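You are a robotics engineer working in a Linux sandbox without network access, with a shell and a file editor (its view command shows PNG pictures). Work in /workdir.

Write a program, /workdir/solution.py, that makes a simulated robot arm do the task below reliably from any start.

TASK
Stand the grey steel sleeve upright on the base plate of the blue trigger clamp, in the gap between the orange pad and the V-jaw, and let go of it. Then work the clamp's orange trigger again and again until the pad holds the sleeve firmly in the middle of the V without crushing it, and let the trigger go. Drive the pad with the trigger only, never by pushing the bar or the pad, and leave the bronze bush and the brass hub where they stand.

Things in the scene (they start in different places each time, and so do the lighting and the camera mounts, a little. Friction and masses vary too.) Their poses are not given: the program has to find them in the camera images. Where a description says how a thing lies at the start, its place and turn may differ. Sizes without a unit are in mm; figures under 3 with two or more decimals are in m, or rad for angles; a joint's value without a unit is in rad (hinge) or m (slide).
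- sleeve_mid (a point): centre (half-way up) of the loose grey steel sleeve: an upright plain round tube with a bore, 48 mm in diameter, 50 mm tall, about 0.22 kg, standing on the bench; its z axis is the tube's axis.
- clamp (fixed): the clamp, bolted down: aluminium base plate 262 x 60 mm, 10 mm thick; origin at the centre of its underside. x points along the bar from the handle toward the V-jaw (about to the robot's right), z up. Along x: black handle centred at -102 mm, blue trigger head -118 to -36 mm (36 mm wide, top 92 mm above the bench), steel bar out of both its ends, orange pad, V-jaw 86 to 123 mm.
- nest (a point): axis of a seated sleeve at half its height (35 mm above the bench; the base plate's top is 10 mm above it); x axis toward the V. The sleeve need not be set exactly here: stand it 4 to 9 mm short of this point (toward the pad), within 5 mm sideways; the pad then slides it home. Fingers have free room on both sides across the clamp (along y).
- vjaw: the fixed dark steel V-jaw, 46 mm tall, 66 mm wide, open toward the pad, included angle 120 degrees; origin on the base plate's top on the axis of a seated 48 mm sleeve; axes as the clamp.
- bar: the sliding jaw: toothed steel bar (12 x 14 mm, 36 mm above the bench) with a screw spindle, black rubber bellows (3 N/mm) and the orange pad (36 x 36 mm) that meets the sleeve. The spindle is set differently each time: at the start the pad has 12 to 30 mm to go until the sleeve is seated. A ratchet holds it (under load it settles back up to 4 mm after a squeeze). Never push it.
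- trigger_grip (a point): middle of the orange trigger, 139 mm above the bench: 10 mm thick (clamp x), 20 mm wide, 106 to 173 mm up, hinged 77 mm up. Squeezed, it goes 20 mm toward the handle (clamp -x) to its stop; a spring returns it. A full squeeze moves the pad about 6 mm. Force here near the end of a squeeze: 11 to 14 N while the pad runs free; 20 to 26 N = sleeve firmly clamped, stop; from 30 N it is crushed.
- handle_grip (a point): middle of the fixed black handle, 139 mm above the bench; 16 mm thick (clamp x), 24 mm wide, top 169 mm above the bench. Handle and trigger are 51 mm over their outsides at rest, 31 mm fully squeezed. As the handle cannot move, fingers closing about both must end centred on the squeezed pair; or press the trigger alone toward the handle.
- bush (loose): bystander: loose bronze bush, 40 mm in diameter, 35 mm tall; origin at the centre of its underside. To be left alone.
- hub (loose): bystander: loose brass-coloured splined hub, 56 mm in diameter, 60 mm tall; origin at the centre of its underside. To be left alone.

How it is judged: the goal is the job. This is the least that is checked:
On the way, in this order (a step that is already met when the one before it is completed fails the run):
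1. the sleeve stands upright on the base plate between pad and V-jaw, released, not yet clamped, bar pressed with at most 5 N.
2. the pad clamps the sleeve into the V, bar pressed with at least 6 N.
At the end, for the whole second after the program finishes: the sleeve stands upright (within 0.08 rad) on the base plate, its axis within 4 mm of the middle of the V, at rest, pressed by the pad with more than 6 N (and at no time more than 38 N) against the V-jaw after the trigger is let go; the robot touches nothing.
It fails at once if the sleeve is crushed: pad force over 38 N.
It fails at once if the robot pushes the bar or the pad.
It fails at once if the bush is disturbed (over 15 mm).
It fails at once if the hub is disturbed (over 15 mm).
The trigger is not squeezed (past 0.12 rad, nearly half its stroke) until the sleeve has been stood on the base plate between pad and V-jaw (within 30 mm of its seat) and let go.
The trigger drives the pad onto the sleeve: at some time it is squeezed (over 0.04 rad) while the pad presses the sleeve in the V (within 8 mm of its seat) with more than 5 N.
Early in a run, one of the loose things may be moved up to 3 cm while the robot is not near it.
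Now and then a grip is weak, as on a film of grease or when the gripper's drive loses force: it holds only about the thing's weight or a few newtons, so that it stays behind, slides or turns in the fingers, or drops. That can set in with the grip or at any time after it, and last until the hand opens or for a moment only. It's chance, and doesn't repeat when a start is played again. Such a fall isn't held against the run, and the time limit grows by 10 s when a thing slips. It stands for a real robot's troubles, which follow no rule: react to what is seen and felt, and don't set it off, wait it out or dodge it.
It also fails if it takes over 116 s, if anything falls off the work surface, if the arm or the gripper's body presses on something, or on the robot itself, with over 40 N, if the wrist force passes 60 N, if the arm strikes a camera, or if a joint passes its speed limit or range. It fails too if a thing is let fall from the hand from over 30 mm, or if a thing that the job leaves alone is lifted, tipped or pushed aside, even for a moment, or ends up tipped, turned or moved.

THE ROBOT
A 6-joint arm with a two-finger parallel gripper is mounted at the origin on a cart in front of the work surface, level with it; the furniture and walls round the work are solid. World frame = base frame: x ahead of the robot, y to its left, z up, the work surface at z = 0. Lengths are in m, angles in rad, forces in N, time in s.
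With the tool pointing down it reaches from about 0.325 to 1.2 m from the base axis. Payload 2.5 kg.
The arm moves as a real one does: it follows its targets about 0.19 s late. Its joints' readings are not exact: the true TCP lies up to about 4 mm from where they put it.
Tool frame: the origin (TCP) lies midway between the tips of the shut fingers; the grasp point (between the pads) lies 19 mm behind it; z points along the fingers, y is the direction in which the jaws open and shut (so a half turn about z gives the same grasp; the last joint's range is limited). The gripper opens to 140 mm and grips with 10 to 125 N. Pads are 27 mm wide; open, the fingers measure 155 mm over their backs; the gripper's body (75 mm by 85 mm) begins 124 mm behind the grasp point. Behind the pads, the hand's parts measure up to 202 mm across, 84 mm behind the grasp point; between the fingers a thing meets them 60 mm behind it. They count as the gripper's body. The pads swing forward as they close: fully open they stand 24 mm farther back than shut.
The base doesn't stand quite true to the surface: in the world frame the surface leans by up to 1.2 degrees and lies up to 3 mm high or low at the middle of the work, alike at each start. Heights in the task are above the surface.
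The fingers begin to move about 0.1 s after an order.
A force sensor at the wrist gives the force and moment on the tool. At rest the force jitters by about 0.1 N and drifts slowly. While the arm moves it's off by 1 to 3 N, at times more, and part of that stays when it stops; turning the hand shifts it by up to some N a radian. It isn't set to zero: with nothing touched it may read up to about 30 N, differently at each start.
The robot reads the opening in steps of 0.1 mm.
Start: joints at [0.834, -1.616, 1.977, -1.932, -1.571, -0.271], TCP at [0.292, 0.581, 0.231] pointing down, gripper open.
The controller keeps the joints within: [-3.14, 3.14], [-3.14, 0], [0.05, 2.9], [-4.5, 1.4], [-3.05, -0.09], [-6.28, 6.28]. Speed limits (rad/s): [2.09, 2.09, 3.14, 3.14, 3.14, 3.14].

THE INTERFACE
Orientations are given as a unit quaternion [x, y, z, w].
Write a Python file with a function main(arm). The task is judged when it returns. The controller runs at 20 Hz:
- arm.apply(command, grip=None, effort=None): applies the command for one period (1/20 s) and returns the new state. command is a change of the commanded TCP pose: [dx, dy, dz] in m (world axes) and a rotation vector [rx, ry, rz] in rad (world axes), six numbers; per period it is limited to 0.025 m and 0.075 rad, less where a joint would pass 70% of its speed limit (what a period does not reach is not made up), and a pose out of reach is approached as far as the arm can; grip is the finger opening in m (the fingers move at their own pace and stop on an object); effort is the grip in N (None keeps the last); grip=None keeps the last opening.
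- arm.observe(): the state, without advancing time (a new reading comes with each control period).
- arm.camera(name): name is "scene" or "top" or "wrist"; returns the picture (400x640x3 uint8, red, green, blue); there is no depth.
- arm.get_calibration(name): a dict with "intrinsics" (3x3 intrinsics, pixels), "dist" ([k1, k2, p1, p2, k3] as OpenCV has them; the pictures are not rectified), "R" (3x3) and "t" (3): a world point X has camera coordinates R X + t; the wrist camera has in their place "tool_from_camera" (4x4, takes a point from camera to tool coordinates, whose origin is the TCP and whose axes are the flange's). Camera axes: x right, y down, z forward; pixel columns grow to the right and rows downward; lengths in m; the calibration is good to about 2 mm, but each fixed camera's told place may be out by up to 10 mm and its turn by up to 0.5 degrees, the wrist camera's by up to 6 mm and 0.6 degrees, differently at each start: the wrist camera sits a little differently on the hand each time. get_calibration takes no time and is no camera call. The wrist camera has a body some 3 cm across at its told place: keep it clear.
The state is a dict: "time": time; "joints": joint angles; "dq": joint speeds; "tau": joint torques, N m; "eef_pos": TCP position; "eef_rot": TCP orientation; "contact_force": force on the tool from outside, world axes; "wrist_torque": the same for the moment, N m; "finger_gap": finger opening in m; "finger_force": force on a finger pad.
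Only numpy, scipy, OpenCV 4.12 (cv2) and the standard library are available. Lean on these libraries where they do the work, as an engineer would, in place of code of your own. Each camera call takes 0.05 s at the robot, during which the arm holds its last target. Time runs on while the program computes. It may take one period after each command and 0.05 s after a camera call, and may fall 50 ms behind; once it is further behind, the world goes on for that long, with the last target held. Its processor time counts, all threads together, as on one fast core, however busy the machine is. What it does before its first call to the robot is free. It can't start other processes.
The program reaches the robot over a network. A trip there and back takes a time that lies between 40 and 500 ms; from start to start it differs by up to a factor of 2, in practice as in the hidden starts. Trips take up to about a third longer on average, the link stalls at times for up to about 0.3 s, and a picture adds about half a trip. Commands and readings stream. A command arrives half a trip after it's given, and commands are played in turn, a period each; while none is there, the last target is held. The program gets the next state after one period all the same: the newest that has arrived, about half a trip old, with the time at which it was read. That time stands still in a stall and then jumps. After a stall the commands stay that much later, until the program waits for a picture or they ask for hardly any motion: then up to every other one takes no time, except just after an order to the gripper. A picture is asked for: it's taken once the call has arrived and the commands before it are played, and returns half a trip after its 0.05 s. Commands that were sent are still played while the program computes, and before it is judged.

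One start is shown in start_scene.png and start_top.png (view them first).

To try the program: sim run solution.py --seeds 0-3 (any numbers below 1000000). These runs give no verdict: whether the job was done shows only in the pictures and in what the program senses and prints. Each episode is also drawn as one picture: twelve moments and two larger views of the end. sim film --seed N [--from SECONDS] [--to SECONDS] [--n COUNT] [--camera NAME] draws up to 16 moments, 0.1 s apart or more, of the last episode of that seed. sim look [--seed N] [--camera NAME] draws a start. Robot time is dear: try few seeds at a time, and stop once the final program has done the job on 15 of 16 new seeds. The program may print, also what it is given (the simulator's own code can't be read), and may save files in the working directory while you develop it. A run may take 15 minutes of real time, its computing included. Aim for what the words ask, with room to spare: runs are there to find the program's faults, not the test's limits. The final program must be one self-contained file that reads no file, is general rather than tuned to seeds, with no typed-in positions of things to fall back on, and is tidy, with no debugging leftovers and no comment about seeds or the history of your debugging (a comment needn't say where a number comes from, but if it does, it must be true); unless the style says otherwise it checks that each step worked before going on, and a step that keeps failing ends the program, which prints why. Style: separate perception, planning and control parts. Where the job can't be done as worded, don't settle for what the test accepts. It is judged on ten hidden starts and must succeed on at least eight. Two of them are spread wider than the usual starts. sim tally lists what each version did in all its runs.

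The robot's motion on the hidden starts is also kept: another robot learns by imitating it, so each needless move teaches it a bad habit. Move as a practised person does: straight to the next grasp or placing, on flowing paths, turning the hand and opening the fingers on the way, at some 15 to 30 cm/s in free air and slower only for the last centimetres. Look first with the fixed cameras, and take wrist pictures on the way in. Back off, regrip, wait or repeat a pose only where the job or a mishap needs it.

View /workdir/start_scene.png

View /workdir/start_top.png

```bash
cd /workdir; ls -la; sim --help; sim run --help; sim look --help; sim film --help; nproc; python3 -V
```

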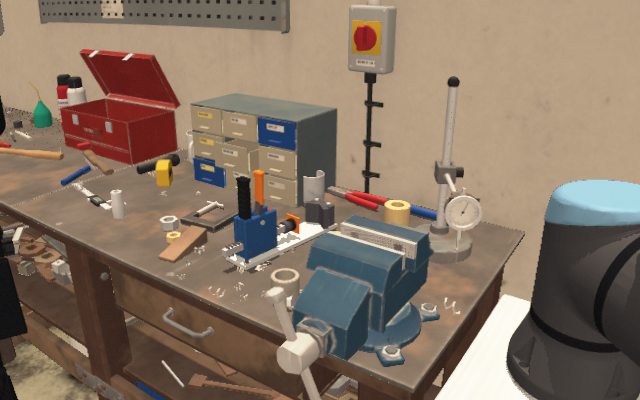

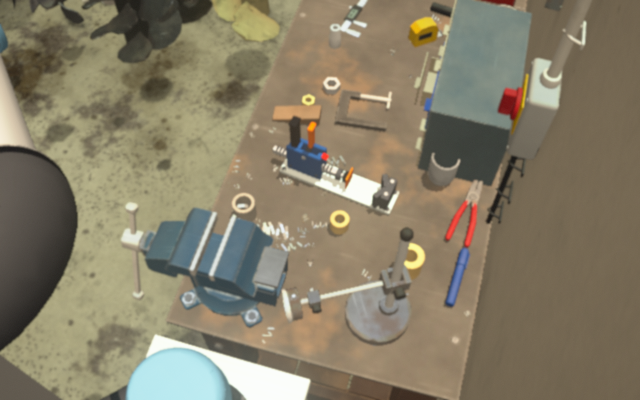

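```text
total 672
drwxr-xr-x  3 agent agent   4096 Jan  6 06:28 .
drwxr-xr-x 23 root  root    4096 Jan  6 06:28 ..
drwxr-xr-x  2 agent agent   4096 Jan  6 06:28 pics
-rw-r--r--  1 agent agent 355504 Jan  1  1970 start_scene.png
-rw-r--r--  1 agent agent 315822 Jan  1  1970 start_top.png
usage: sim [-h] {run,look,film,tally} ...

positional arguments:
  {run,look,film,tally}

options:
  -h, --help            show this help message and exit
usage: sim run [-h] [--seeds SEEDS] [--film] program

positional arguments:
  program

options:
  -h, --help     show this help message and exit
  --seeds SEEDS
  --film
usage: sim look [-h] [--seed SEED] [--camera CAMERA]

options:
  -h, --help       show this help message and exit
  --seed SEED
  --camera CAMERA
usage: sim film [-h] [--seed SEED] [--from START] [--to STOP] [--n N]
                [--camera CAMERA]

options:
  -h, --help       show this help message and exit
  --seed SEED
  --from START
  --to STOP
  --n N
  --camera CAMERA
4
Python 3.13.15
```

```bash
cd /workdir; for s in 0 1 2 3; do sim look --seed $s; done; sim look --seed 0 --camera wrist; ls pics; sim tally
```

```text
picture: /workdir/pics/look_1.png
picture: /workdir/pics/look_2.png
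picture: /workdir/pics/look_3.png
picture: /workdir/pics/look_4.png
picture: /workdir/pics/look_5.png
look_1.png
look_2.png
look_3.png
look_4.png
look_5.png
no runs yet
```

View /workdir/pics/look_1.png

View /workdir/pics/look_2.png

View /workdir/pics/look_5.png

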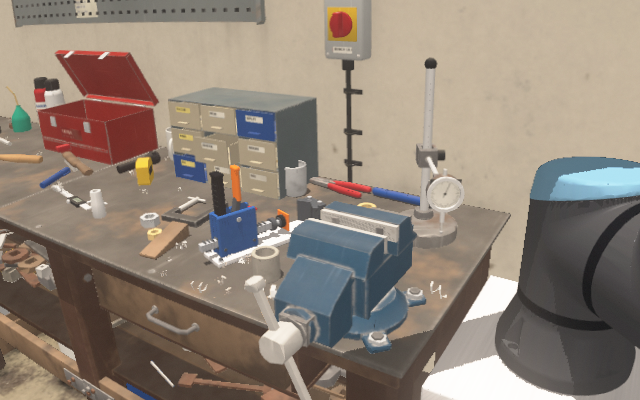

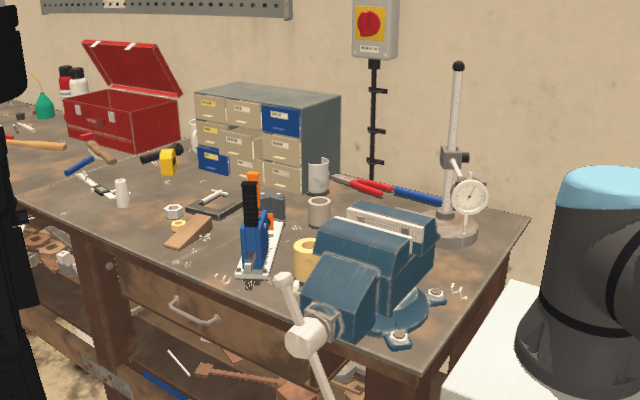

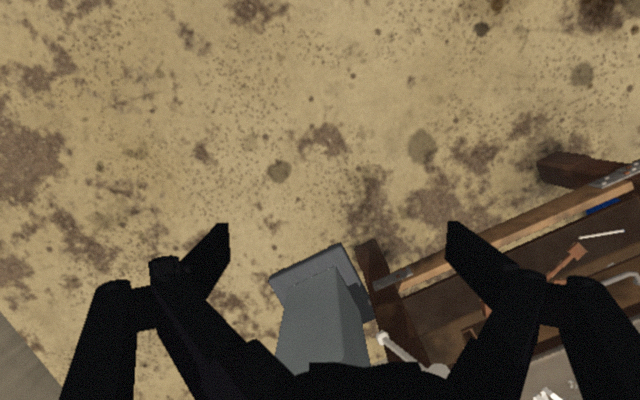

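```bash
cd /workdir; mkdir -p dev data; cat > dev/probe.py <<'E'
import numpy as np, cv2, pickle, time, os
def main(arm):
    s=arm.observe()
    d={'state':s,'cal':{n:arm.get_calibration(n) for n in ('scene','top','wrist')}}
    d['img']={}
    for n in ('scene','top','wrist'):
        d['img'][n]=arm.camera(n); print(n,arm.observe()['time'])
    k=len([f for f in os.listdir('/workdir/data') if f.startswith('p')])
    pickle.dump(d,open('/workdir/data/p%d_%d.pkl'%(k,int(d['img']['top'].sum())%1000),'wb'))
    np.set_printoptions(precision=4,suppress=True)
    print(s);print(d['cal'])
E
sim run dev/probe.py --seeds 0-1; ls data; for s in 0 1 2 3 4 5 6 7 8 9 10 11; do sim look --seed $s --camera top; done
```

```text
seed 0: ran (2.22 s)
  peaks (forces smoothed over 0.04 s; joint_speed as a share of its limit): {'wrist_N': 0.04, 'joint_speed': 0.0}
  printed:
    scene 0.2
    top 0.55
    wrist 0.8333
    {'time': 0.0, 'joints': array([ 0.834 , -1.6163,  1.9774, -1.9319, -1.5708, -0.271 ]), 'dq': array([ 0.0021, -0.001 , -0.0027, -0.002 , -0.0017, -0.0006]), 'tau': array([  0.0933, -39.7357, -44.7782,  -4.2878,   0.0089,   0.0085]), 'eef_pos': array([0.2919, 0.5808, 0.2312]), 'eef_rot': array([ 0.8512,  0.5248, -0.    ,  0.    ]), 'contact_force': array([  9.1542,  17.9983, -30.1728]), 'wrist_torque': array([ 0.421 , -0.5286, -0.187 ]), 'finger_force': 0.0, 'finger_gap': 0.13994399999999999}
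    {'scene': {'intrinsics': array([[534.4923,   0.    , 318.0406],
           [  0.    , 534.4923, 194.6056],
           [  0.    ,   0.    ,   1.    ]]), 'dist': array([-0.1371,  0.    ,  0.    ,  0.    ,  0.    ]), 'R': array([[-0.8504, -0.5258, -0.0199],
           [-0.1829,  0.3308, -0.9258],
           [ 0.4933, -0.7837, -0.3774]]), 't': array([0.3348, 0.216 , 0.7186])}, 'top': {'intrinsics': array([[669.9144,   0.    , 324.4581],
           [  0.    , 669.9144, 201.6829],
           [  0.    ,   0.    ,   1.    ]]), 'dist': array([-0.167,  0.   ,  0.   ,  0.   ,  0.   ]), 'R': array([[ 0.2596, -0.9657,  0.0114],
           [-0.8314, -0.2295, -0.506 ],
           [ 0.4913,  0.1219, -0.8624]]), 't': array([-0.2154,  0.4517,  1.1693])}, 'wrist': {'intrinsics': array([[323.6736,   0.    , 320.3814],
           [  0.    , 323.6736, 192.1082],
           [  0.    ,   0.    ,   1.    ]]), 'dist': array([0.0155, 0.    , 0.    , 0.    , 0.    ]), 'tool_from_camera': array([[-0.0002, -0.975 , -0.2221,  0.0751],
           [ 1.    , -0.0004,  0.0006, -0.0094],
           [-0.0007, -0.2221,  0.975 , -0.2246],
           [ 0.    ,  0.    ,  0.    ,  1.    ]])}}
seed 1: ran (2.28 s)
  peaks (forces smoothed over 0.04 s; joint_speed as a share of its limit): {'wrist_N': 0.04, 'joint_speed': 0.0}
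  printed:
    scene 0.2167
    top 0.575
    wrist 0.8667
    {'time': 0.0, 'joints': array([ 0.834 , -1.6163,  1.9774, -1.9319, -1.5708, -0.271 ]), 'dq': array([-0.0002,  0.0006, -0.0022, -0.0007,  0.0047,  0.0023]), 'tau': array([  0.0979, -39.7637, -44.7677,  -4.2846,   0.0324,   0.0198]), 'eef_pos': array([0.2919, 0.5808, 0.2312]), 'eef_rot': array([0.8512, 0.5248, 0.    , 0.    ]), 'contact_force': array([  2.7918, -16.8703,  -7.7727]), 'wrist_torque': array([-0.1757,  0.0785, -0.225 ]), 'finger_force': 0.0, 'finger_gap': 0.13994399999999999}
    {'scene': {'intrinsics': array([[534.4923,   0.    , 318.0406],
           [  0.    , 534.4923, 194.6056],
           [  0.    ,   0.    ,   1.    ]]), 'dist': array([-0.1371,  0.    ,  0.    ,  0.    ,  0.    ]), 'R': array([[-0.8273, -0.5618, -0.0018],
           [-0.213 ,  0.3166, -0.9243],
           [ 0.5199, -0.7643, -0.3816]]), 't': array([0.3767, 0.2203, 0.7135])}, 'top': {'intrinsics': array([[669.9144,   0.    , 324.4581],
           [  0.    , 669.9144, 201.6829],
           [  0.    ,   0.    ,   1.    ]]), 'dist': array([-0.167,  0.   ,  0.   ,  0.   ,  0.   ]), 'R': array([[ 0.2402, -0.9707, -0.0066],
           [-0.8485, -0.2066, -0.4871],
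           [ 0.4715,  0.1226, -0.8733]]), 't': array([-0.2049,  0.4215,  1.1771])}, 'wrist': {'intrinsics': array([[323.6736,   0.    , 320.3814],
           [  0.    , 323.6736, 192.1082],
           [  0.    ,   0.    ,   1.    ]]), 'dist': array([0.0155, 0.    , 0.    , 0.    , 0.    ]), 'tool_from_camera': array([[-0.0002, -0.975 , -0.2221,  0.0751],
           [ 1.    , -0.0004,  0.0006, -0.0094],
           [-0.0007, -0.2221,  0.975 , -0.2246],
           [ 0.    ,  0.    ,  0.    ,  1.    ]])}}
2 run
p0_97.pkl
p1_52.pkl
picture: /workdir/pics/look_6.png
picture: /workdir/pics/look_7.png
picture: /workdir/pics/look_8.png
picture: /workdir/pics/look_9.png
picture: /workdir/pics/look_10.png
picture: /workdir/pics/look_11.png
picture: /workdir/pics/look_12.png
picture: /workdir/pics/look_13.png
picture: /workdir/pics/look_14.png
picture: /workdir/pics/look_15.png
picture: /workdir/pics/look_16.png
picture: /workdir/pics/look_17.png
```

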